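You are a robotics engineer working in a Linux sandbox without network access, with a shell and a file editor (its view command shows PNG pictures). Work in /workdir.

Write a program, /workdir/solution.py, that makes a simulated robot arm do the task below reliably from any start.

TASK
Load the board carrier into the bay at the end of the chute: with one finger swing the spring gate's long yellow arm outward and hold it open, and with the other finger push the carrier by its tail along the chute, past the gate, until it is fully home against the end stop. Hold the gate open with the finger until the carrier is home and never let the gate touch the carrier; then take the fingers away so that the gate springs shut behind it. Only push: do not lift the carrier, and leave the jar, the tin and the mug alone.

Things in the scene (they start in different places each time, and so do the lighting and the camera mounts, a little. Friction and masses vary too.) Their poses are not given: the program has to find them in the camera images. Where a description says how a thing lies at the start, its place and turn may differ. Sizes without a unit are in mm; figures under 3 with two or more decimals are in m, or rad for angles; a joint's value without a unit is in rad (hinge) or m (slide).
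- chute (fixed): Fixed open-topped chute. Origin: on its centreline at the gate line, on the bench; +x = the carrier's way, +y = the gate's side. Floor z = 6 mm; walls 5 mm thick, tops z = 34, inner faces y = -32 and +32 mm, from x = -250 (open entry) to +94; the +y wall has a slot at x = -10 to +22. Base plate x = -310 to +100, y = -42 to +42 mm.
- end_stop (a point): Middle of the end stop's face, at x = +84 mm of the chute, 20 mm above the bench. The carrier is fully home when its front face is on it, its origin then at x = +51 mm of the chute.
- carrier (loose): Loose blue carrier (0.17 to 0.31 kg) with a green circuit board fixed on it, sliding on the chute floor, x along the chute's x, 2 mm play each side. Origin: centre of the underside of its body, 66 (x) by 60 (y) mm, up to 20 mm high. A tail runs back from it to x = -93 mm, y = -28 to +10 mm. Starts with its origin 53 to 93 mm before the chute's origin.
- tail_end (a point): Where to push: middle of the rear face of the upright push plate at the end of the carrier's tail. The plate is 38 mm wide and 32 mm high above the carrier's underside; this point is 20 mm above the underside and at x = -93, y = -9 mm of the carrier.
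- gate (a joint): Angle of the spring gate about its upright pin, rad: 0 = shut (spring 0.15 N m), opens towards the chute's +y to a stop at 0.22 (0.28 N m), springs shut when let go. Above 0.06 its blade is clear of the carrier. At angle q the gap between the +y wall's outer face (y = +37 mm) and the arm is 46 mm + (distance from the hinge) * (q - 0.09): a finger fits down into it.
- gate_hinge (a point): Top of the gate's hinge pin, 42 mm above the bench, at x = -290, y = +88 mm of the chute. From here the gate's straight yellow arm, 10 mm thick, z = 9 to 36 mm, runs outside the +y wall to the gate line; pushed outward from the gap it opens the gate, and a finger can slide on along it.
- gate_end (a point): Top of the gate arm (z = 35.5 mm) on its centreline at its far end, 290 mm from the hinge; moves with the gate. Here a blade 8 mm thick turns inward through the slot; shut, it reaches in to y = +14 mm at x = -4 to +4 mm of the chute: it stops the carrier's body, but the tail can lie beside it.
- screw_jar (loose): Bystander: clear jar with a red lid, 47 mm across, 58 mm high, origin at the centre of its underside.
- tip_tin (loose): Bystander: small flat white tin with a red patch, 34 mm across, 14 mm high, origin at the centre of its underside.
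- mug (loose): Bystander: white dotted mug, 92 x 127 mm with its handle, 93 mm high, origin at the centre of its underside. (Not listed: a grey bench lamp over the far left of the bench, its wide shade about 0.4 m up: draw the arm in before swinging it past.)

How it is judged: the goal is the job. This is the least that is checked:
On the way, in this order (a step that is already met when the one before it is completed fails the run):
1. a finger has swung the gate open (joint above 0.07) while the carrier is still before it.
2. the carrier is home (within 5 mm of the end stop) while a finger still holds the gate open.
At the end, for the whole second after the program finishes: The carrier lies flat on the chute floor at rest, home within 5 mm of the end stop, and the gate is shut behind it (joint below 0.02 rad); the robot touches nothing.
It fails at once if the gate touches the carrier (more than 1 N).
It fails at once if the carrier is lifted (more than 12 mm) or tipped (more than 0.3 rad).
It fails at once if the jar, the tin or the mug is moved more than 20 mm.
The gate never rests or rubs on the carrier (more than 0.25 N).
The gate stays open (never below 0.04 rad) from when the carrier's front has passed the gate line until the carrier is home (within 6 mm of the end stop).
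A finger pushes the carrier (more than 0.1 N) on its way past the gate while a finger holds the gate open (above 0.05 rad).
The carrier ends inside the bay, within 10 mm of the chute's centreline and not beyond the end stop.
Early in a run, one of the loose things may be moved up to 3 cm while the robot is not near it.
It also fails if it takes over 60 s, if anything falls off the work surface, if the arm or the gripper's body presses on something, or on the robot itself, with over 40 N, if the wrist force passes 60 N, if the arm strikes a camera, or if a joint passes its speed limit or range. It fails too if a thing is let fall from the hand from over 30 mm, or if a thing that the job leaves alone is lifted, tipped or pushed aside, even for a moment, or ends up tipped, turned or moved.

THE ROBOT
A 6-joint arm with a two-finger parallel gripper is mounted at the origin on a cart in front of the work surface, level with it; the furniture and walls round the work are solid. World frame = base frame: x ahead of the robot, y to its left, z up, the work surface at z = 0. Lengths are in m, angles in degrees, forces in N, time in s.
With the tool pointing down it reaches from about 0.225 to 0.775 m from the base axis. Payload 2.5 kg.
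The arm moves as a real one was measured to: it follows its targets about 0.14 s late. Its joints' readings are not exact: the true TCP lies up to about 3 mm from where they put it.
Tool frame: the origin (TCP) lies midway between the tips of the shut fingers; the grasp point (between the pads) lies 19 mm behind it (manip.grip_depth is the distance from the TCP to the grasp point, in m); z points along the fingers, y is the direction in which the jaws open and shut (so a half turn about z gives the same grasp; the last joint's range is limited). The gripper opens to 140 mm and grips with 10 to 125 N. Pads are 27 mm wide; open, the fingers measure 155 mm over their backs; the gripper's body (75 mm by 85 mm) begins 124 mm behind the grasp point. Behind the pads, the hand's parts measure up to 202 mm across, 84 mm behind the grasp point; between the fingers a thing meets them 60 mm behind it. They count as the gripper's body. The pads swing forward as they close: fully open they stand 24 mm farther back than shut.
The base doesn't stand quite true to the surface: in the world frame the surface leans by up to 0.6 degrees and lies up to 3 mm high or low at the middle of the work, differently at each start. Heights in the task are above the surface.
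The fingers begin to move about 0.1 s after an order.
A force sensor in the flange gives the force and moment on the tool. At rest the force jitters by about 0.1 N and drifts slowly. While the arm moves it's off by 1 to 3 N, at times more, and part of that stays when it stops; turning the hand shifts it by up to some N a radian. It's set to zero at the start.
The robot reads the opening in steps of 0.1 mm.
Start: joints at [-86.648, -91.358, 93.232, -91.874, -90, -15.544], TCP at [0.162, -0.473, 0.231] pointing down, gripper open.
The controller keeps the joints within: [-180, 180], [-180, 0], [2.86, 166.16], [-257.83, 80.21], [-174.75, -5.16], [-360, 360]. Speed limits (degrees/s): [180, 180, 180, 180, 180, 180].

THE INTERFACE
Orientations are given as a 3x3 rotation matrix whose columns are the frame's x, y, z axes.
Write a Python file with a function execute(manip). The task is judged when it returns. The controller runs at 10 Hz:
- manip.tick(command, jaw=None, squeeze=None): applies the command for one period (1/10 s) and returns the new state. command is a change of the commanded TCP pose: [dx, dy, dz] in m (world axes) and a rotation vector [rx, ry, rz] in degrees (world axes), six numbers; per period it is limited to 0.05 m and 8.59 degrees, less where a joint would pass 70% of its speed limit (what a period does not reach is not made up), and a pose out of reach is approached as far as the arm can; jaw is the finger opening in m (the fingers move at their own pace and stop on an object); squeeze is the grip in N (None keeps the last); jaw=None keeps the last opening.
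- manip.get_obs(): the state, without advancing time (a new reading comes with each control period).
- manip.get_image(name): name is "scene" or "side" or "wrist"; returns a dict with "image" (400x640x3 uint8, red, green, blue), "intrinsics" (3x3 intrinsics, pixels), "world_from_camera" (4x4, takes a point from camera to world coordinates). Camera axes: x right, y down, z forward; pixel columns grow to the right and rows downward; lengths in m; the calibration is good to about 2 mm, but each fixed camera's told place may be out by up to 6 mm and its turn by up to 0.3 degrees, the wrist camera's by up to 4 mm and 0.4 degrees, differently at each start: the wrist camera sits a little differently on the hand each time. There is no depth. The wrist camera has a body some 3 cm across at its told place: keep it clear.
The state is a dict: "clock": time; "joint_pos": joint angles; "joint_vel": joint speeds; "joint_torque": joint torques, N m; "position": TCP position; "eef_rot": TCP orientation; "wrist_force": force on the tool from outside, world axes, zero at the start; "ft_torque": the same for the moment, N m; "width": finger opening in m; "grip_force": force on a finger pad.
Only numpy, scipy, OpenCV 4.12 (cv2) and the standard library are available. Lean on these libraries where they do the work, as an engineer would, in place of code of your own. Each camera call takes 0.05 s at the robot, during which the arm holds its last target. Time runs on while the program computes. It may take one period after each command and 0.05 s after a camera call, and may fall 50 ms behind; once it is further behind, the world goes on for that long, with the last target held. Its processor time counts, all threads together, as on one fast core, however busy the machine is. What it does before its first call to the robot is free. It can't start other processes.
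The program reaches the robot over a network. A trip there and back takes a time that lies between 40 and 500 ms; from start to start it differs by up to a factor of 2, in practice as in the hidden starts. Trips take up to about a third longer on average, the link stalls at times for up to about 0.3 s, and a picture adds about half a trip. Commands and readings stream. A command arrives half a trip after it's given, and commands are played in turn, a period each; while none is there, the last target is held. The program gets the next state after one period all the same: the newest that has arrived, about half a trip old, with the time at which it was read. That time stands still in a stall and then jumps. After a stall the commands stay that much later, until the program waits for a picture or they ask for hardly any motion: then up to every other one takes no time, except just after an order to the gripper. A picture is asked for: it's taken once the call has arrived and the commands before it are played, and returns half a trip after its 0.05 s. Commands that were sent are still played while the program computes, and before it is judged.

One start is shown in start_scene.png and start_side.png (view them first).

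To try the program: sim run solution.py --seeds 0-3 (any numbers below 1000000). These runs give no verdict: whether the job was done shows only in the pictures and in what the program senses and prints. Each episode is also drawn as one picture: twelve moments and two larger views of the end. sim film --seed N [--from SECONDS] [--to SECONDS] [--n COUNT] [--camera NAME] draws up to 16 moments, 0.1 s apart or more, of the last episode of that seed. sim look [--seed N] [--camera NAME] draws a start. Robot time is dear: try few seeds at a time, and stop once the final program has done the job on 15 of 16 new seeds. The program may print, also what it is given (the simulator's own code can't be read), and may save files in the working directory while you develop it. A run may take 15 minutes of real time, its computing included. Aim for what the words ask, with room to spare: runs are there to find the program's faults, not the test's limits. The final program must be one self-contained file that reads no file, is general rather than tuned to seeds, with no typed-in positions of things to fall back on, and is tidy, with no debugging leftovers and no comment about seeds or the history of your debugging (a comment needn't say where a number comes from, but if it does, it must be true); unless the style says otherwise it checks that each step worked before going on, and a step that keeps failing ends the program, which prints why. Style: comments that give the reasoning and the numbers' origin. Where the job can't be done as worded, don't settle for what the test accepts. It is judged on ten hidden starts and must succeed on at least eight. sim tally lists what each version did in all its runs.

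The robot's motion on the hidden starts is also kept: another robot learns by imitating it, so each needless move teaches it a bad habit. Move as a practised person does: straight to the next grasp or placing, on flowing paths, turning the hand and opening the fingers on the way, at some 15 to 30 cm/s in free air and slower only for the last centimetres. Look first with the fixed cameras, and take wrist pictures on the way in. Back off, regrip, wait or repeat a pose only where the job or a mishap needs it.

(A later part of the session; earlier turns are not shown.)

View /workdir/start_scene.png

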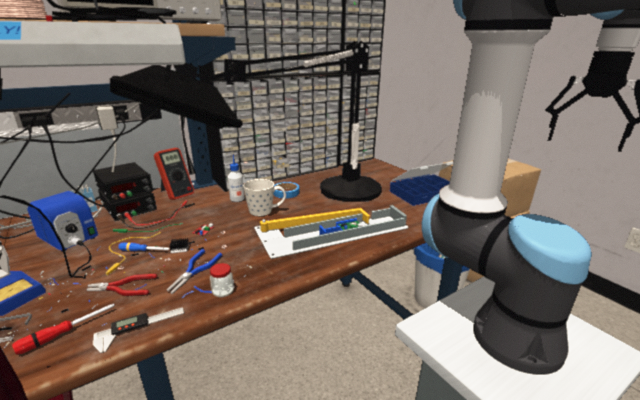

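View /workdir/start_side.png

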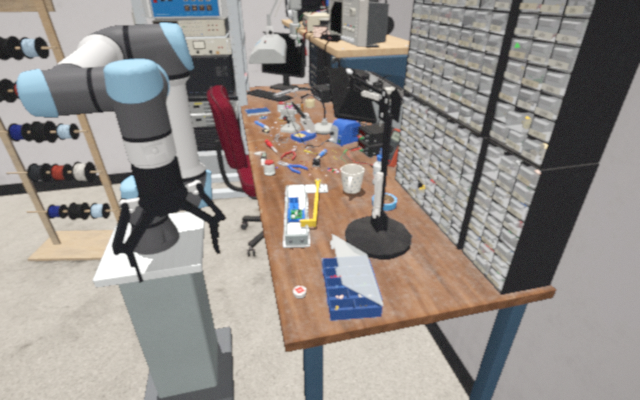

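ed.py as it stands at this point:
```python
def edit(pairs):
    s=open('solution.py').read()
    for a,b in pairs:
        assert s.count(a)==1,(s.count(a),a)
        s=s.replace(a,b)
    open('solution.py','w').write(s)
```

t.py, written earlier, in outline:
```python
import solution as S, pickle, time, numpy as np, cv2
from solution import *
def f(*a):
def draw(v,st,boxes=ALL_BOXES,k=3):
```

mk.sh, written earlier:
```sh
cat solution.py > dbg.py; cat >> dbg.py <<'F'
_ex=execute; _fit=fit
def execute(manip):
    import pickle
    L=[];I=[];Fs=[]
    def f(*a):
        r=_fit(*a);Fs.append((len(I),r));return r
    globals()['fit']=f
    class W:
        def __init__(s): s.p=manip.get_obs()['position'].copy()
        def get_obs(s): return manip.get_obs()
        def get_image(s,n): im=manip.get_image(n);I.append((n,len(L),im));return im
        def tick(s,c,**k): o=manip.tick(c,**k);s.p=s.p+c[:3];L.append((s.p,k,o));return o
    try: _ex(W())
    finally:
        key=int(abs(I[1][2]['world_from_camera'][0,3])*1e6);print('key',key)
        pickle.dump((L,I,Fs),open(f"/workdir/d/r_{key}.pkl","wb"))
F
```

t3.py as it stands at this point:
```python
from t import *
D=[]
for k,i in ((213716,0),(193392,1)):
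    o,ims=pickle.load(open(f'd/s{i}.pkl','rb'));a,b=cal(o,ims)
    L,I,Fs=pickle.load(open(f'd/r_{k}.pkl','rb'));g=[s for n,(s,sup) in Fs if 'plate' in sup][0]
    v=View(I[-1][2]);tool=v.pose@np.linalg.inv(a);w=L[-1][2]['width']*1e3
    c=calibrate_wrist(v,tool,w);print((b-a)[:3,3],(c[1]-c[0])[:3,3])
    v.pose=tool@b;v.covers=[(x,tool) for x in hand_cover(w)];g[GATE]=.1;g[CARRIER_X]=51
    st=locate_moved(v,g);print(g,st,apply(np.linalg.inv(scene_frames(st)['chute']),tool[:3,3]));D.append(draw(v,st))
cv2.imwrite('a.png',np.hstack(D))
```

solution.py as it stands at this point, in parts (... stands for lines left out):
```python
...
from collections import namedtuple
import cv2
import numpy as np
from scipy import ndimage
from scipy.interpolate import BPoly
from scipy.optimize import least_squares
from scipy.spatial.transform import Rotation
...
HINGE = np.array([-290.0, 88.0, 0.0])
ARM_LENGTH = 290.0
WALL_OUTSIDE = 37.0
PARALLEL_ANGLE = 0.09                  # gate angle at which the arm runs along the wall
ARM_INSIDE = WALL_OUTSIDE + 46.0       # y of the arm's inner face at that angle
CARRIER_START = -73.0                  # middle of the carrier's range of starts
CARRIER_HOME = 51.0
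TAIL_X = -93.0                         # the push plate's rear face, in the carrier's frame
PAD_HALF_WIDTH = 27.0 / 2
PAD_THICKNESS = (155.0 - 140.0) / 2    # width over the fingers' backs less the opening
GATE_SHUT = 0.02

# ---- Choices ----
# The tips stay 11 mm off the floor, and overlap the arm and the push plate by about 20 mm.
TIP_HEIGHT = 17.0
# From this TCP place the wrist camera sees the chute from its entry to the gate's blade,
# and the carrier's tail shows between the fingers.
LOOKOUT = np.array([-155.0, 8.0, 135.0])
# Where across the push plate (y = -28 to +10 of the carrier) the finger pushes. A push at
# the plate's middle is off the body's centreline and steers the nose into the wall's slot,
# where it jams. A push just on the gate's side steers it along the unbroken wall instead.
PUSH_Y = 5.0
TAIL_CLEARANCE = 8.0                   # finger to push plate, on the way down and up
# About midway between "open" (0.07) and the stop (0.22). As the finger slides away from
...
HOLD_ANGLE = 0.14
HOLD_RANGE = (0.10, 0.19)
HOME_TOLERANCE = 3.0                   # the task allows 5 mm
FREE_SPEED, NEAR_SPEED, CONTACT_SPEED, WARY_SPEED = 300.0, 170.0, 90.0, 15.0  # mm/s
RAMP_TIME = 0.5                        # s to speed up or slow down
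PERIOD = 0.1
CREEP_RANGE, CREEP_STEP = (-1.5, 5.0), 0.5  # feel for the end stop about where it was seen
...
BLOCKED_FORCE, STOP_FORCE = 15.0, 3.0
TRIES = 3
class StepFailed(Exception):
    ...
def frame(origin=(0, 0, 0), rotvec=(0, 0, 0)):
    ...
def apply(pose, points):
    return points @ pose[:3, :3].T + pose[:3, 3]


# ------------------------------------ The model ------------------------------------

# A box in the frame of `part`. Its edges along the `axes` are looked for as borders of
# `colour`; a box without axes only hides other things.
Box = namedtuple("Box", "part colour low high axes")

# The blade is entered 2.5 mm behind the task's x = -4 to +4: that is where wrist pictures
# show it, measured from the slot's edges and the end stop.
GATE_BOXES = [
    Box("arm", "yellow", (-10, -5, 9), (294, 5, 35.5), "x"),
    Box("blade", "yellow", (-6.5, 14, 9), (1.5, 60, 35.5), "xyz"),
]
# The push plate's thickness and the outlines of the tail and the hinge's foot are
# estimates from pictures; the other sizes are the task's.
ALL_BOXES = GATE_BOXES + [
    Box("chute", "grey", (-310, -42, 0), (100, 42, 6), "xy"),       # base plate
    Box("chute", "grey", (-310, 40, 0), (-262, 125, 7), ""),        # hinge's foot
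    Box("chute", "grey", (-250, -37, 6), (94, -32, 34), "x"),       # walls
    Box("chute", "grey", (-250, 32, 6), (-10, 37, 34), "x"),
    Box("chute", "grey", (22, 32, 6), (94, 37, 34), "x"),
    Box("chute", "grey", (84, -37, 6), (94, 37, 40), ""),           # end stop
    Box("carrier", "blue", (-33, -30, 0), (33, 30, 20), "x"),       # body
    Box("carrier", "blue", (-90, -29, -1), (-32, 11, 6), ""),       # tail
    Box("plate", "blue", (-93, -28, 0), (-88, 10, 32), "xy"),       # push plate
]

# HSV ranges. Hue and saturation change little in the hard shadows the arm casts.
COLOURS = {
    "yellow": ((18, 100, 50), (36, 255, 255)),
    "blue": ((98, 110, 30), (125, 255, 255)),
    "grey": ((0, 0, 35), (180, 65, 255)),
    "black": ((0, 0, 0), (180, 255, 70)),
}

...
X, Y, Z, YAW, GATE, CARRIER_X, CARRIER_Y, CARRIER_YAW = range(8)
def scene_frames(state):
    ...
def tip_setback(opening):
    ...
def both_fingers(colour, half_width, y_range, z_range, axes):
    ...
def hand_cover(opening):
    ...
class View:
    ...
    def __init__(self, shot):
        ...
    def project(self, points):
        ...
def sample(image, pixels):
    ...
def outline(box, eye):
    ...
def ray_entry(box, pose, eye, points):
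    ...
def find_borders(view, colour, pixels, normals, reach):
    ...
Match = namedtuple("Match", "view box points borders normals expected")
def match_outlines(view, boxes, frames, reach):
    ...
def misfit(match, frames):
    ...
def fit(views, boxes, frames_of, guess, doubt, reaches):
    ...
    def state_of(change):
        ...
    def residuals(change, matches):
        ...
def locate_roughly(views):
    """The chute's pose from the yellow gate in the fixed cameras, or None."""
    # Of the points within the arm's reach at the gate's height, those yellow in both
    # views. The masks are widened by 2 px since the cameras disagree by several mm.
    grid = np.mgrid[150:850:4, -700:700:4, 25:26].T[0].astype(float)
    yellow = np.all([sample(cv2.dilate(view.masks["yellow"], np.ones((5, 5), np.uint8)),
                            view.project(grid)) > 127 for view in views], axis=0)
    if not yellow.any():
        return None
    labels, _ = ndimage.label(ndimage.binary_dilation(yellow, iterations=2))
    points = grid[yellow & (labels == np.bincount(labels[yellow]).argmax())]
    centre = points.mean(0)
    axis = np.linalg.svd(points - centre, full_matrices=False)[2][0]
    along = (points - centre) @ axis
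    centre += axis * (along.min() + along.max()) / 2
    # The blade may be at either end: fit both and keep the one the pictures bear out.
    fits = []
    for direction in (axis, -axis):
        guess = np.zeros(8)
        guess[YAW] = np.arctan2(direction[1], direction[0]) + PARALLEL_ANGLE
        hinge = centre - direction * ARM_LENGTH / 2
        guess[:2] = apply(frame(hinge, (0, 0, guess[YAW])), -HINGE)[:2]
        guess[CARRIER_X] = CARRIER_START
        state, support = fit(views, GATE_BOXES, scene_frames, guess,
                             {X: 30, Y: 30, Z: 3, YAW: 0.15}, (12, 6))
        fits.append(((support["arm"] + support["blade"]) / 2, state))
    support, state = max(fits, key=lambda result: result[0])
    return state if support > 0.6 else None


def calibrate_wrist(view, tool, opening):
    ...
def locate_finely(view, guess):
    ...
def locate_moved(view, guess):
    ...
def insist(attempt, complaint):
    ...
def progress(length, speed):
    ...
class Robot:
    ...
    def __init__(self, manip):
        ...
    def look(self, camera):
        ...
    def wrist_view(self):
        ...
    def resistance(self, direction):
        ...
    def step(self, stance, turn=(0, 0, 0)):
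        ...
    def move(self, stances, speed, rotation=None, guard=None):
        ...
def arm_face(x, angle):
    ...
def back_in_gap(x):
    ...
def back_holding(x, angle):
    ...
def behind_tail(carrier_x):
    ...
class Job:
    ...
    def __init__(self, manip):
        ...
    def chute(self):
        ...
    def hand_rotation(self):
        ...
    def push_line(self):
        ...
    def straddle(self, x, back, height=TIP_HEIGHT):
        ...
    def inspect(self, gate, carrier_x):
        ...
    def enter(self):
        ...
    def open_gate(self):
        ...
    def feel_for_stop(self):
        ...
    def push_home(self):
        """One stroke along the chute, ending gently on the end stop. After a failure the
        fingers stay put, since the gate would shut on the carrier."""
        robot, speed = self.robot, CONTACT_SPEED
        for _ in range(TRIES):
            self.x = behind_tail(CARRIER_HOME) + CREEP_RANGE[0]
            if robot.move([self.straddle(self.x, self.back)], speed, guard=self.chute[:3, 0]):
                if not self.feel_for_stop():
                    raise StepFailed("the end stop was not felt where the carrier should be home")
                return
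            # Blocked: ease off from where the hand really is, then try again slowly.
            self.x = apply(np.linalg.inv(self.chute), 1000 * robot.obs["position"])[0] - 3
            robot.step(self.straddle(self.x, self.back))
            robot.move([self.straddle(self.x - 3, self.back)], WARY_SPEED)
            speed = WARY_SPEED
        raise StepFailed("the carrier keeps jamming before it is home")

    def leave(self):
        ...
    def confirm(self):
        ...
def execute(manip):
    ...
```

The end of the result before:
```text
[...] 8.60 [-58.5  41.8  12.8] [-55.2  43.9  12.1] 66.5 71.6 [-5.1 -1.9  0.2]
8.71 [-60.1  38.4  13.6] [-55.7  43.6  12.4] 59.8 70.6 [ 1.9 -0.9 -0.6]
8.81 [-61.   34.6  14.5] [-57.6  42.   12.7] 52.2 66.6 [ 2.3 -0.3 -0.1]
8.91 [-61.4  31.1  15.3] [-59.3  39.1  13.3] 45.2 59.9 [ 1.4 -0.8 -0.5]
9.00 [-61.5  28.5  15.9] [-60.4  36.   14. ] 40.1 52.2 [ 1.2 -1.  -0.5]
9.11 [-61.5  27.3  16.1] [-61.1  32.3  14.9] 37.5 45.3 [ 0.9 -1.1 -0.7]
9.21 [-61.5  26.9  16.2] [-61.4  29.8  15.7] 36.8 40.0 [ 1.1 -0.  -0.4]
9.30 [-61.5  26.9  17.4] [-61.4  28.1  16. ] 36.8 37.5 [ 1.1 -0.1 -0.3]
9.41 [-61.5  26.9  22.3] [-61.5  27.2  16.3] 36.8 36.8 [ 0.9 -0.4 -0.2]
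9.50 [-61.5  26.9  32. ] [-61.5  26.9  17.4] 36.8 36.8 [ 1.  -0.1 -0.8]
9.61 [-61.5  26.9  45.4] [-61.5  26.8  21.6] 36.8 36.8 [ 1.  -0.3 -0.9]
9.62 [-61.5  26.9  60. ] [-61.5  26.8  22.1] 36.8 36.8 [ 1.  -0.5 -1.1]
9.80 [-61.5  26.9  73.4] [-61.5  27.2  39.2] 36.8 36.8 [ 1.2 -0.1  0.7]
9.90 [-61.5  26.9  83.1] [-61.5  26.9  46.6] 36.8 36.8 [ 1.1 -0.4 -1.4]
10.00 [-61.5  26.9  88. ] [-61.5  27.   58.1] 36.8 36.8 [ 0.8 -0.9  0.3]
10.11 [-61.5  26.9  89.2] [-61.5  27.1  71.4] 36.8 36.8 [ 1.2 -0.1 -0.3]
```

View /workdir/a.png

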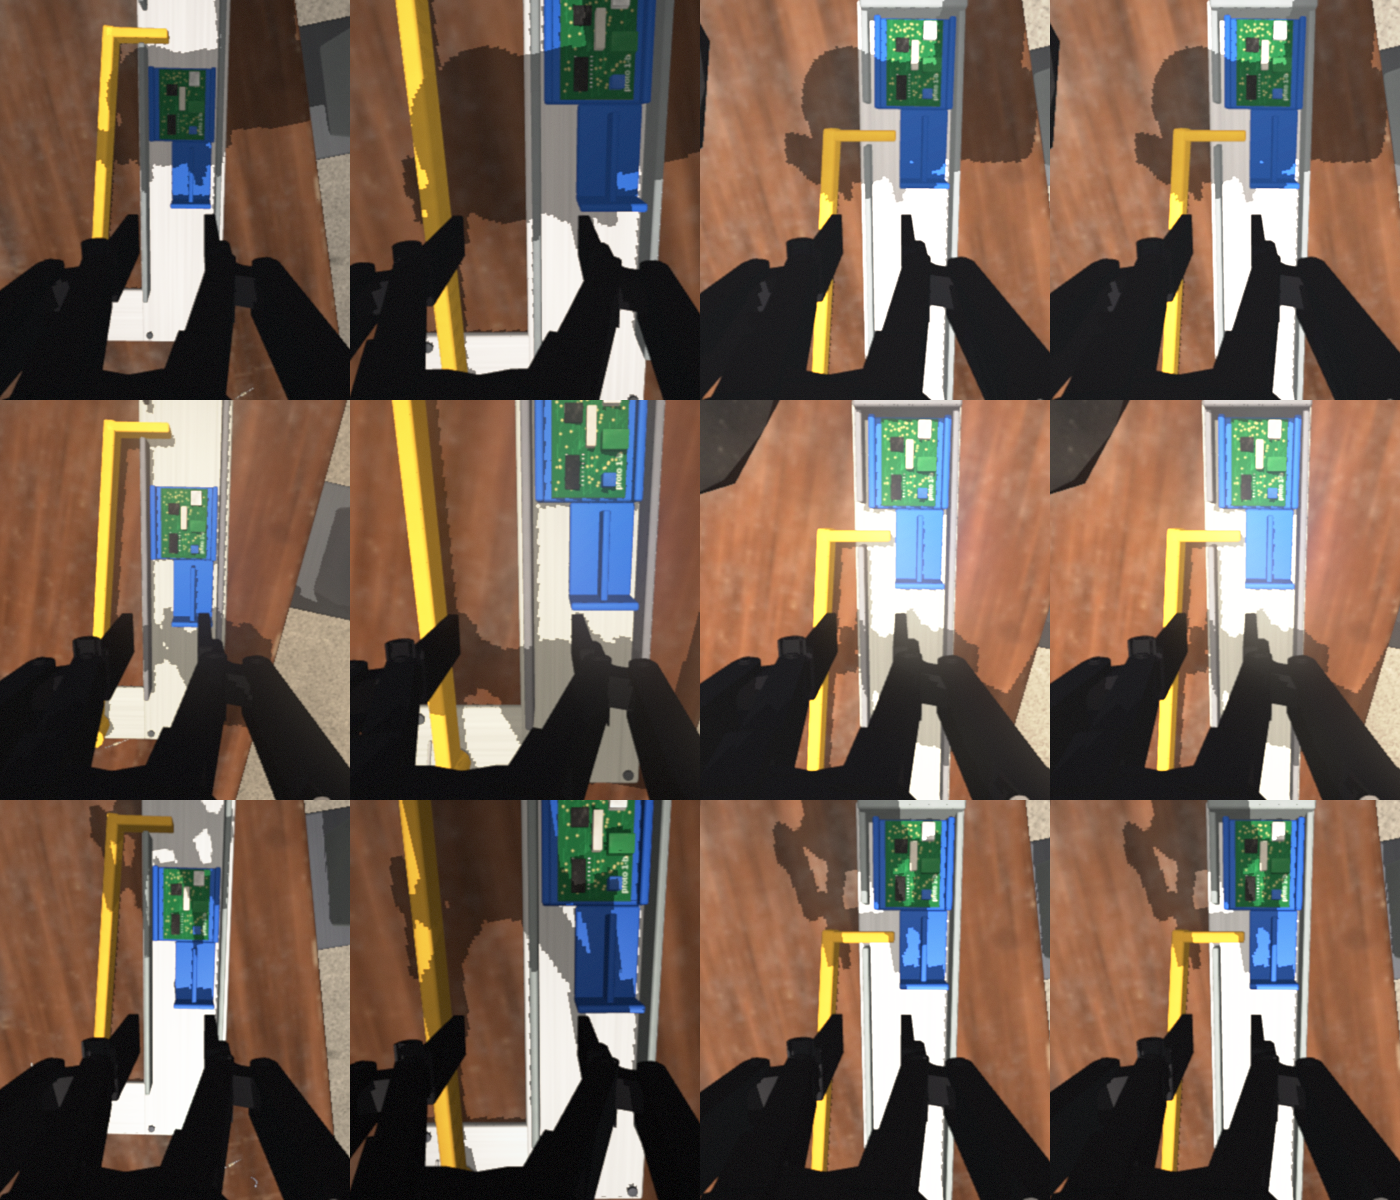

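```bash
cd /workdir; python3 - <<'E'
from ed import edit
edit([
('(98, 110, 30)','(98, 60, 30)'),('(18, 100, 50)','(18, 85, 40)'),
("in the hard shadows the arm casts.\n","in the hard shadows the arm casts; the\n# saturation limits are low because glare bleaches faces that look up at the wrist camera.\n"),
('[-155.0, 8.0, 135.0]','[-155.0, 4.0, 135.0]'),
('''                if not self.feel_for_stop():
                    raise StepFailed("the end stop was not felt where the carrier should be home")
                return
''','''                if self.feel_for_stop():
                    return
                # A stalled link can keep the contact from the readings: let a picture decide.
                _, carrier_x = self.inspect(PARALLEL_ANGLE, CARRIER_HOME)
                if abs(CARRIER_HOME - carrier_x) < HOME_TOLERANCE:
                    return
                raise StepFailed("the carrier was neither felt nor seen to reach the end stop")
'''),
])
E
cat > sum.py <<'E'
import sys,pickle,numpy as np,cv2,re
from solution import *
np.set_printoptions(precision=3,suppress=True,linewidth=190)
R=[]
for k in re.findall(r'key (\d+)',open(sys.argv[1]).read()):
    L,I,Fs=pickle.load(open(f'd/r_{k}.pkl','rb'))
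    P=[(s,sup) for n,(s,sup) in Fs if 'plate' in sup];e=P[-1][0];C=scene_frames(P[0][0])['chute']
    xs=[apply(np.linalg.inv(C),o['position']*1e3)[0] for p,kk,o in L[I[3][1]:]]
    print(k,len(I),P[0][0],'hand %.2f'%Fs[0][1][1]['hand'],'rough',[round(float(sum(f[1][1].values())/2),2) for f in Fs[1:3]],'fine %.2f'%min(P[0][1].values()),[round(float(min(u['arm'],u['plate'])),2) for s,u in P[1:]],'stop %.1f'%max(xs),'tail edge %.1f'%(10+e[6]-55*e[7]))
    R.append(np.hstack([i[2]['image'][:330,170:430,::-1] for i in (I[3],I[4],I[-1])]))
cv2.imwrite('a.png',np.vstack([np.hstack(R[i:i+2]) for i in range(0,len(R),2)]))
E
sh mk.sh; sim run dbg.py --seeds 100-105 > l1; grep -v drawn l1 | sed 's/peaks.*: {/{/'; python3 sum.py l1
```

View /workdir/a.png

```text
seed 100: ran (11.37 s)
  {'wrist_N': 9.55, 'joint_speed': 0.3}
  printed:
    gate held open at 0.135 rad
    done: gate at -0.001 rad, carrier -0.3 mm from the stop
    key 203219
seed 101: ran (11.44 s)
  {'wrist_N': 9.91, 'joint_speed': 0.28}
  printed:
    gate held open at 0.137 rad
    done: gate at -0.002 rad, carrier 0.4 mm from the stop
    key 216255
seed 102: ran (11.6 s)
  {'wrist_N': 11.17, 'joint_speed': 0.29}
  printed:
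    gate held open at 0.130 rad
    done: gate at -0.002 rad, carrier -0.5 mm from the stop
    key 218357
seed 103: ran (11.6 s)
  {'wrist_N': 12.27, 'joint_speed': 0.28}
  printed:
    gate held open at 0.143 rad
    done: gate at -0.002 rad, carrier 0.1 mm from the stop
    key 229053
seed 104: ran (11.75 s)
  {'wrist_N': 10.2, 'joint_speed': 0.3}
  printed:
    gate held open at 0.126 rad
    done: gate at -0.002 rad, carrier -0.6 mm from the stop
    key 213217
seed 105: ran (11.5 s)
  {'wrist_N': 10.86, 'joint_speed': 0.28}
  printed:
    gate held open at 0.134 rad
    done: gate at -0.002 rad, carrier 0.3 mm from the stop
    key 208186
6 run
203219 6 [485.347 -62.88   -2.026  -1.787   0.    -53.871   0.253   0.   ] hand 0.82 rough [0.63, 0.9] fine 0.90 [0.85, 1.0] stop -55.1 tail edge 8.7
216255 6 [454.484 -54.754  -5.156  -1.538   0.    -81.414  -0.439   0.004] hand 0.79 rough [0.61, 0.91] fine 0.93 [0.8, 1.0] stop -56.4 tail edge 8.4
218357 6 [485.227   6.782  -2.854  -1.67    0.    -65.292   0.15    0.004] hand 0.85 rough [0.66, 0.93] fine 0.90 [0.93, 1.0] stop -55.8 tail edge 8.9
229053 6 [460.444 -58.327  -4.713  -1.424   0.    -58.594   0.226   0.002] hand 0.85 rough [0.55, 0.91] fine 0.95 [0.85, 1.0] stop -55.6 tail edge 8.8
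213217 6 [498.394  26.978  -0.367  -1.746   0.    -77.786   0.27    0.003] hand 0.87 rough [0.62, 0.94] fine 0.90 [0.9, 1.0] stop -56.2 tail edge 9.0
208186 6 [459.274 -49.696   1.175  -1.574   0.    -77.356  -0.065   0.002] hand 0.74 rough [0.61, 0.95] fine 0.91 [0.92, 1.0] stop -56.1 tail edge 8.9
```

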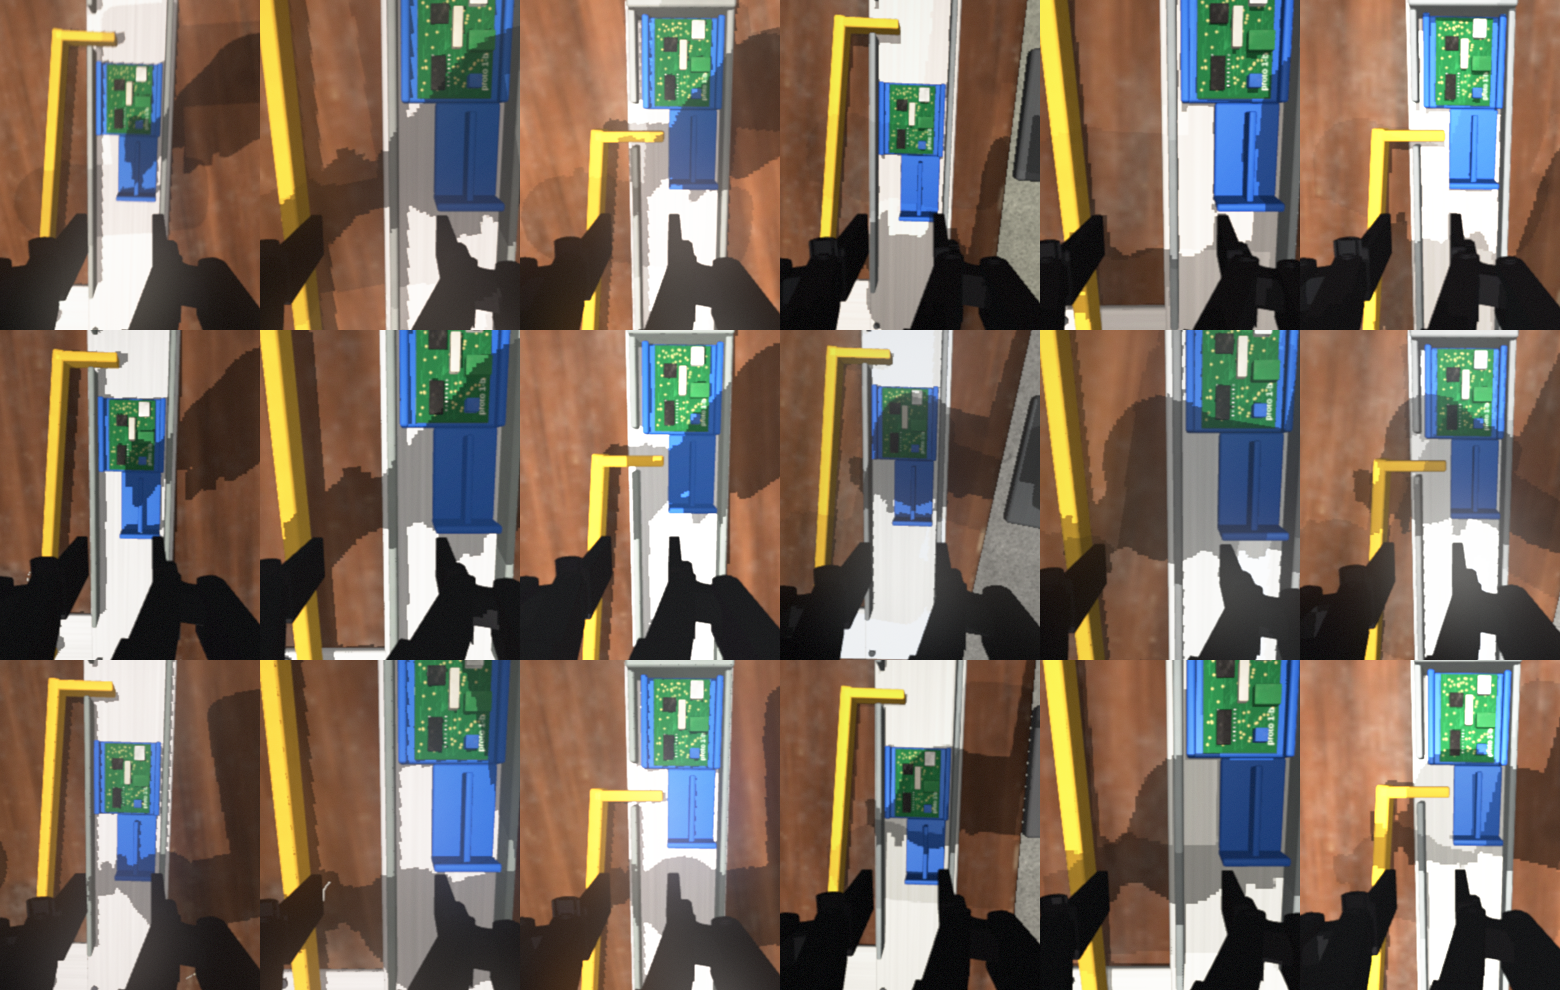

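```bash
cd /workdir; cat > t5.py <<'E'
from t import *
import glob
S.fit=f0
o=pickle.load(open('d/s0.pkl','rb'))[0]
W=[pickle.load(open(f'd/s{i}.pkl','rb'))[1]['wrist'] for i in range(3,8)]+[pickle.load(open(f,'rb'))[1][0][2] for f in glob.glob('d/r_*')]
for w in W:
    V=w['image'].max(2);r=[]
    for th in (70,100):
        S.COLOURS['black']=((0,0,0),(180,255,th));c=cal(o,{'wrist':w});r.append((c[1]-c[0])[:3,3].round(1))
    print(V[245,155],V[245,422],V[240:260,175:185].min(),V[240:260,392:400].min(),r)
E
python3 t5.py
```

```text
22 23 185 182 [array([ 0.7, -0.7,  4.2]), array([ 0.5, -0.7,  4.2])]
25 38 166 167 [array([-0.1, -0.7, -0.7]), array([-0.2, -0.8, -0.8])]
10 15 182 180 [array([-2.4, -1.7,  1. ]), array([-2.5, -1.7,  0.9])]
15 7 152 155 [array([ 1. , -1.8,  5.3]), array([ 0.9, -1.8,  5.2])]
16 5 159 160 [array([1. , 0.2, 3.4]), array([0.9, 0.2, 3.3])]
17 20 155 157 [array([ 2.8, -1.6,  3.5]), array([ 2.9, -1.6,  3.3])]
18 58 181 184 [array([2.2, 2. , 3.1]), array([2.1, 2. , 2.8])]
43 45 160 164 [array([ 2.9, -0.4,  2.4]), array([ 2.9, -0.4,  2.2])]
12 17 171 170 [array([ 2.7, -1.1,  3.6]), array([ 2.6, -1.1,  3.5])]
44 51 179 178 [array([ 2.2, -2.5,  1.9]), array([ 2.3, -2.5,  1.7])]
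11 15 174 179 [array([ 0.1, -4.2,  3.1]), array([ 0.1, -4.2,  3. ])]
20 20 176 181 [array([-1. , -0.4, -1. ]), array([-1.1, -0.4, -1.1])]
48 57 170 176 [array([2.8, 0.1, 2.7]), array([2.6, 0.1, 2.7])]
15 14 174 174 [array([ 3.3, -1.5,  1.7]), array([ 3.2, -1.6,  1.6])]
```

```bash
cd /workdir; python3 - <<'E'
from ed import edit
edit([
('(180, 255, 70)),','(180, 255, 105)),  # measured: fingers up to 60, floor from 150'),
('support > 0.6 else','support > 0.7 else'),
("""# The push plate's thickness and the outlines of the tail and the hinge's foot are
# estimates from pictures; the other sizes are the task's.""","""# The push plate's thickness and the boxes without axes are estimates from pictures; the
# other sizes are the task's."""),
])
E
sim run solution.py --seeds 200-207 | sed 's/peaks.*: {/{/'
```

```text
seed 200: ran (11.6 s)
  {'wrist_N': 10.46, 'joint_speed': 0.32}
  printed:
    gate held open at 0.143 rad
    done: gate at -0.001 rad, carrier -0.2 mm from the stop
seed 201: ran (11.68 s)
  {'wrist_N': 16.45, 'joint_speed': 0.29}
  printed:
    gate held open at 0.134 rad
    done: gate at -0.002 rad, carrier -0.2 mm from the stop
seed 202: ran (11.84 s)
  {'wrist_N': 9.6, 'joint_speed': 0.27}
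  printed:
    gate held open at 0.130 rad
    done: gate at -0.001 rad, carrier -0.5 mm from the stop
seed 203: ran (11.57 s)
  {'wrist_N': 12.25, 'joint_speed': 0.29}
  printed:
    gate held open at 0.138 rad
    done: gate at -0.002 rad, carrier -0.1 mm from the stop
seed 204: ran (12.15 s)
  {'wrist_N': 9.28, 'joint_speed': 0.31}
  printed:
    gate held open at 0.133 rad
    done: gate at -0.001 rad, carrier -0.4 mm from the stop
seed 205: ran (11.72 s)
  {'wrist_N': 9.22, 'joint_speed': 0.28}
  printed:
    gate held open at 0.134 rad
    done: gate at -0.002 rad, carrier -0.3 mm from the stop
seed 206: ran (11.26 s)
  {'wrist_N': 7.83, 'joint_speed': 0.28}
  printed:
    gate held open at 0.138 rad
    done: gate at -0.002 rad, carrier 0.0 mm from the stop
seed 207: ran (11.26 s)
  {'wrist_N': 11.48, 'joint_speed': 0.27}
  printed:
    gate held open at 0.137 rad
    done: gate at -0.001 rad, carrier -0.0 mm from the stop
seed 200 drawn, picture: /workdir/pics/film_30_200.png
seed 201 drawn, picture: /workdir/pics/film_30_201.png
seed 202 drawn, picture: /workdir/pics/film_30_202.png
seed 203 drawn, picture: /workdir/pics/film_30_203.png
seed 204 drawn, picture: /workdir/pics/film_30_204.png
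seed 205 drawn, picture: /workdir/pics/film_30_205.png
seed 206 drawn, picture: /workdir/pics/film_30_206.png
seed 207 drawn, picture: /workdir/pics/film_30_207.png
8 run
```

```bash
cd /workdir; sim run solution.py --seeds 208-215 | sed 's/peaks.*: {/{/' | grep -v drawn; sim film --seed 201 --from 4.3 --to 10.3 --n 16 --camera wrist; cp $(ls -t pics/part_201* | head -1) b.png
python3 -c "
import cv2,glob,numpy as np
I=[cv2.resize(cv2.imread(glob.glob(f'pics/film_*_{s}.png')[0])[675:],None,fx=.5,fy=.5,interpolation=3) for s in range(200,216)]
cv2.imwrite('a.png',np.vstack([np.hstack(I[i:i+2]) for i in range(0,16,2)]))"; sim tally
```

View /workdir/a.png

View /workdir/b.png

```text
seed 208: ran (10.85 s)
  {'wrist_N': 10.02, 'joint_speed': 0.27}
  printed:
    gate held open at 0.131 rad
    done: gate at -0.002 rad, carrier 0.1 mm from the stop
seed 209: ran (12.27 s)
  {'wrist_N': 17.37, 'joint_speed': 0.3}
  printed:
    gate held open at 0.132 rad
    done: gate at -0.001 rad, carrier 0.3 mm from the stop
seed 210: ran (11.29 s)
  {'wrist_N': 11.08, 'joint_speed': 0.27}
  printed:
    gate held open at 0.136 rad
    done: gate at -0.002 rad, carrier 0.1 mm from the stop
seed 211: ran (11.88 s)
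  {'wrist_N': 16.13, 'joint_speed': 0.27}
  printed:
    gate held open at 0.137 rad
    done: gate at -0.002 rad, carrier -0.3 mm from the stop
seed 212: ran (11.6 s)
  {'wrist_N': 12.38, 'joint_speed': 0.28}
  printed:
    gate held open at 0.139 rad
    done: gate at -0.001 rad, carrier -0.1 mm from the stop
seed 213: ran (11.26 s)
  {'wrist_N': 9.42, 'joint_speed': 0.3}
  printed:
    gate held open at 0.140 rad
    done: gate at -0.002 rad, carrier -0.1 mm from the stop
seed 214: ran (11.33 s)
  {'wrist_N': 12.98, 'joint_speed': 0.26}
  printed:
    gate held open at 0.132 rad
    done: gate at -0.000 rad, carrier -0.2 mm from the stop
seed 215: ran (11.27 s)
  {'wrist_N': 11.25, 'joint_speed': 0.25}
  printed:
    gate held open at 0.135 rad
    done: gate at -0.001 rad, carrier -0.6 mm from the stop
8 run
picture: /workdir/pics/part_1_201.png
version 1, cap.py: 8 runs, on seeds 0-7; peak wrist force 0 N, highest fall 0 mm, largest shift of a thing to be left alone 0 mm
version 2, ex.py: 2 runs, on seeds 0-1; peak wrist force 1 N, highest fall 0 mm, largest shift of a thing to be left alone 0 mm
version 3, dbg.py: 1 runs, on seeds 0; peak wrist force 62 N, highest fall 0 mm, largest shift of a thing to be left alone 0 mm
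version 4, dbg.py: 2 runs, on seeds 0-1; peak wrist force 4 N, highest fall 0 mm, largest shift of a thing to be left alone 0 mm
version 5, dbg.py: 3 runs, on seeds 0-2; peak wrist force 12 N, highest fall 0 mm, largest shift of a thing to be left alone 0 mm
version 6, dbg.py: 6 runs, on seeds 100-105; peak wrist force 12 N, highest fall 0 mm, largest shift of a thing to be left alone 0 mm
version 7, solution.py as it stands: 16 runs, on seeds 200-215; peak wrist force 17 N, highest fall 0 mm, largest shift of a thing to be left alone 0 mm
ls: cannot access 'pics/part_201*': No such file or directory
cp: missing destination file operand after 'b.png'
Try 'cp --help' for more information.
```

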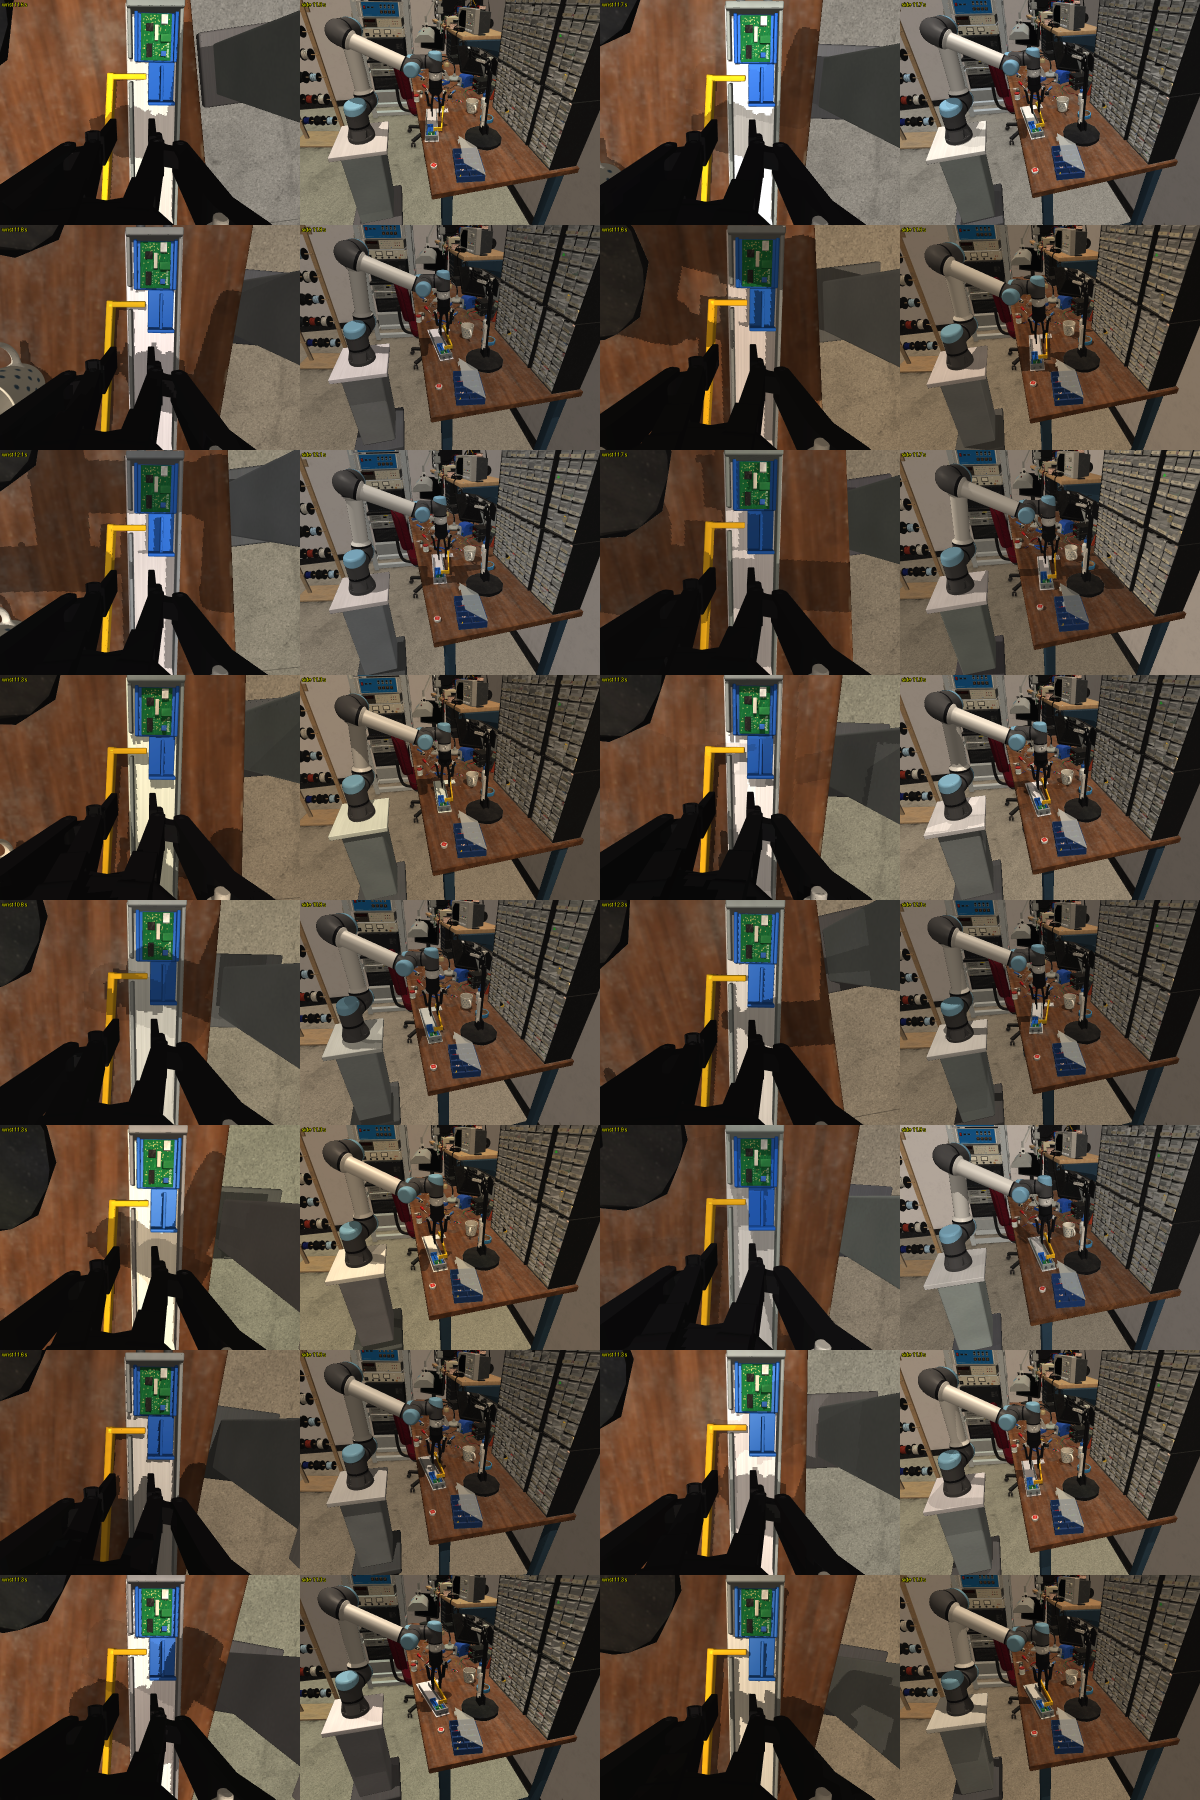

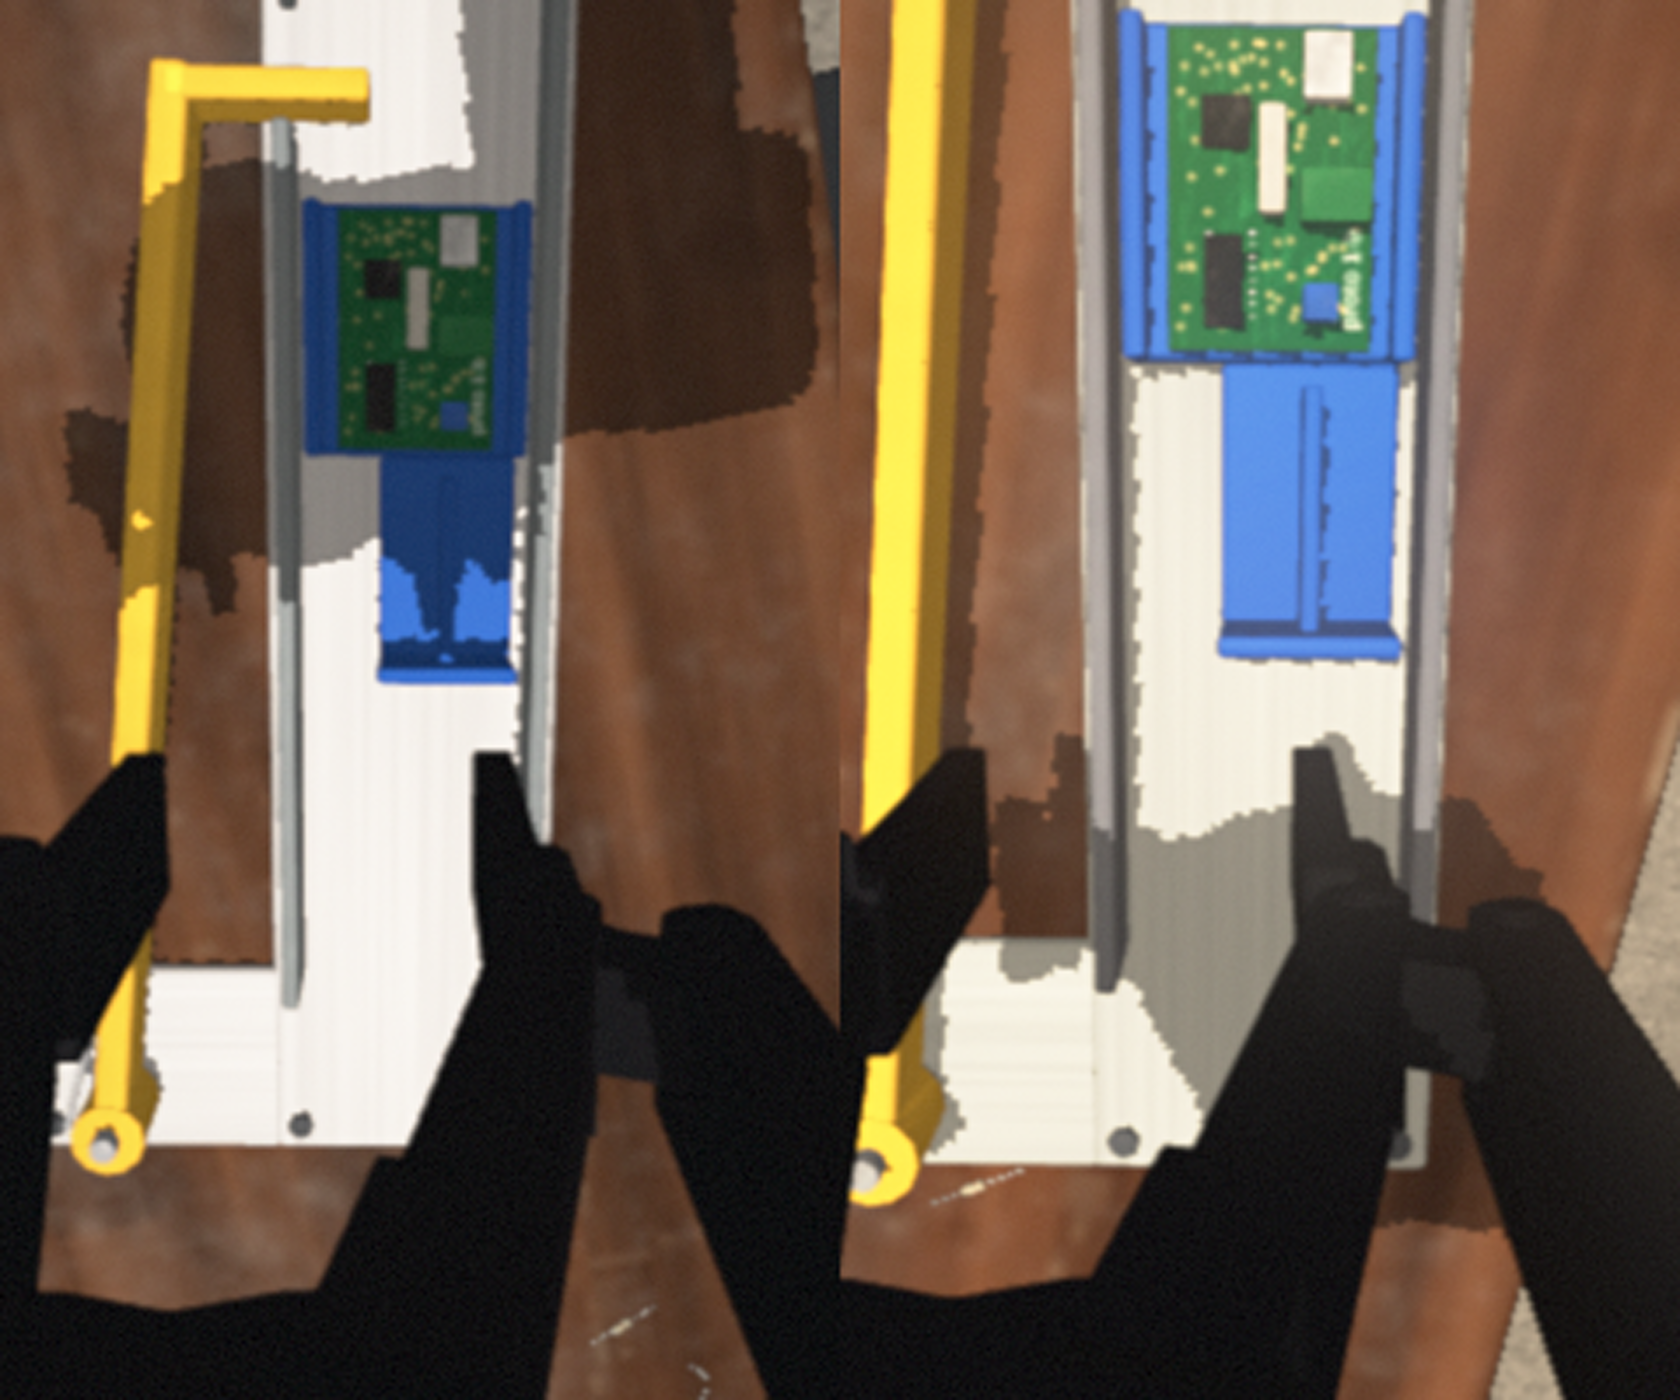

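View /workdir/pics/part_1_201.png

```bash
cd /workdir; rm -rf d __pycache__ cap.py cap.log coarse.py dbg.py ed.py ex.py l1 mk.sh mont.py show.py sum.py t.py t2.py t3.py t4.py t5.py a.png b.png; ls; grep -n -i -E "print|seed|open\(" solution.py
```

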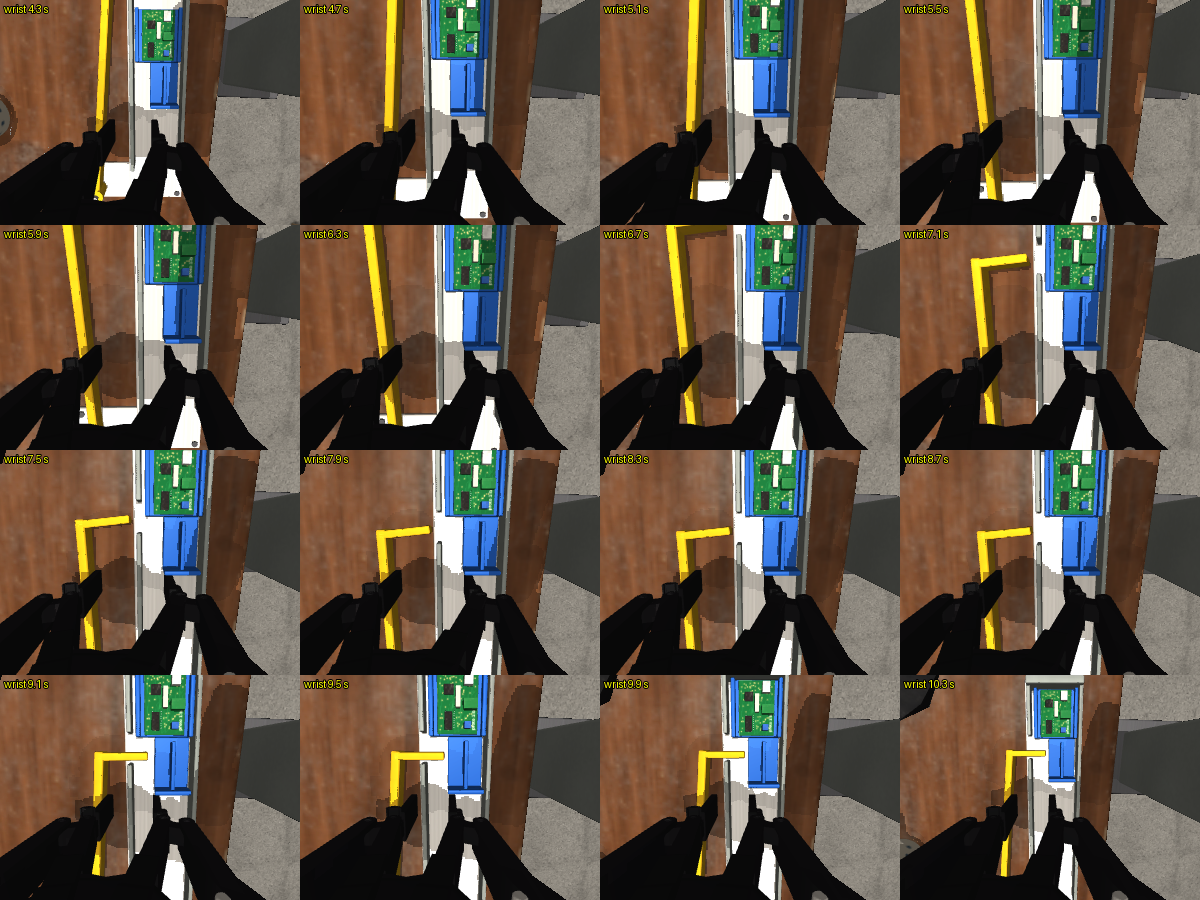

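```text
pics
solution.py
start_scene.png
start_side.png
523:                print(f"gate held open at {angle:.3f} rad")
577:        print("done:", report)
590:        print("stopped:", reason)
```

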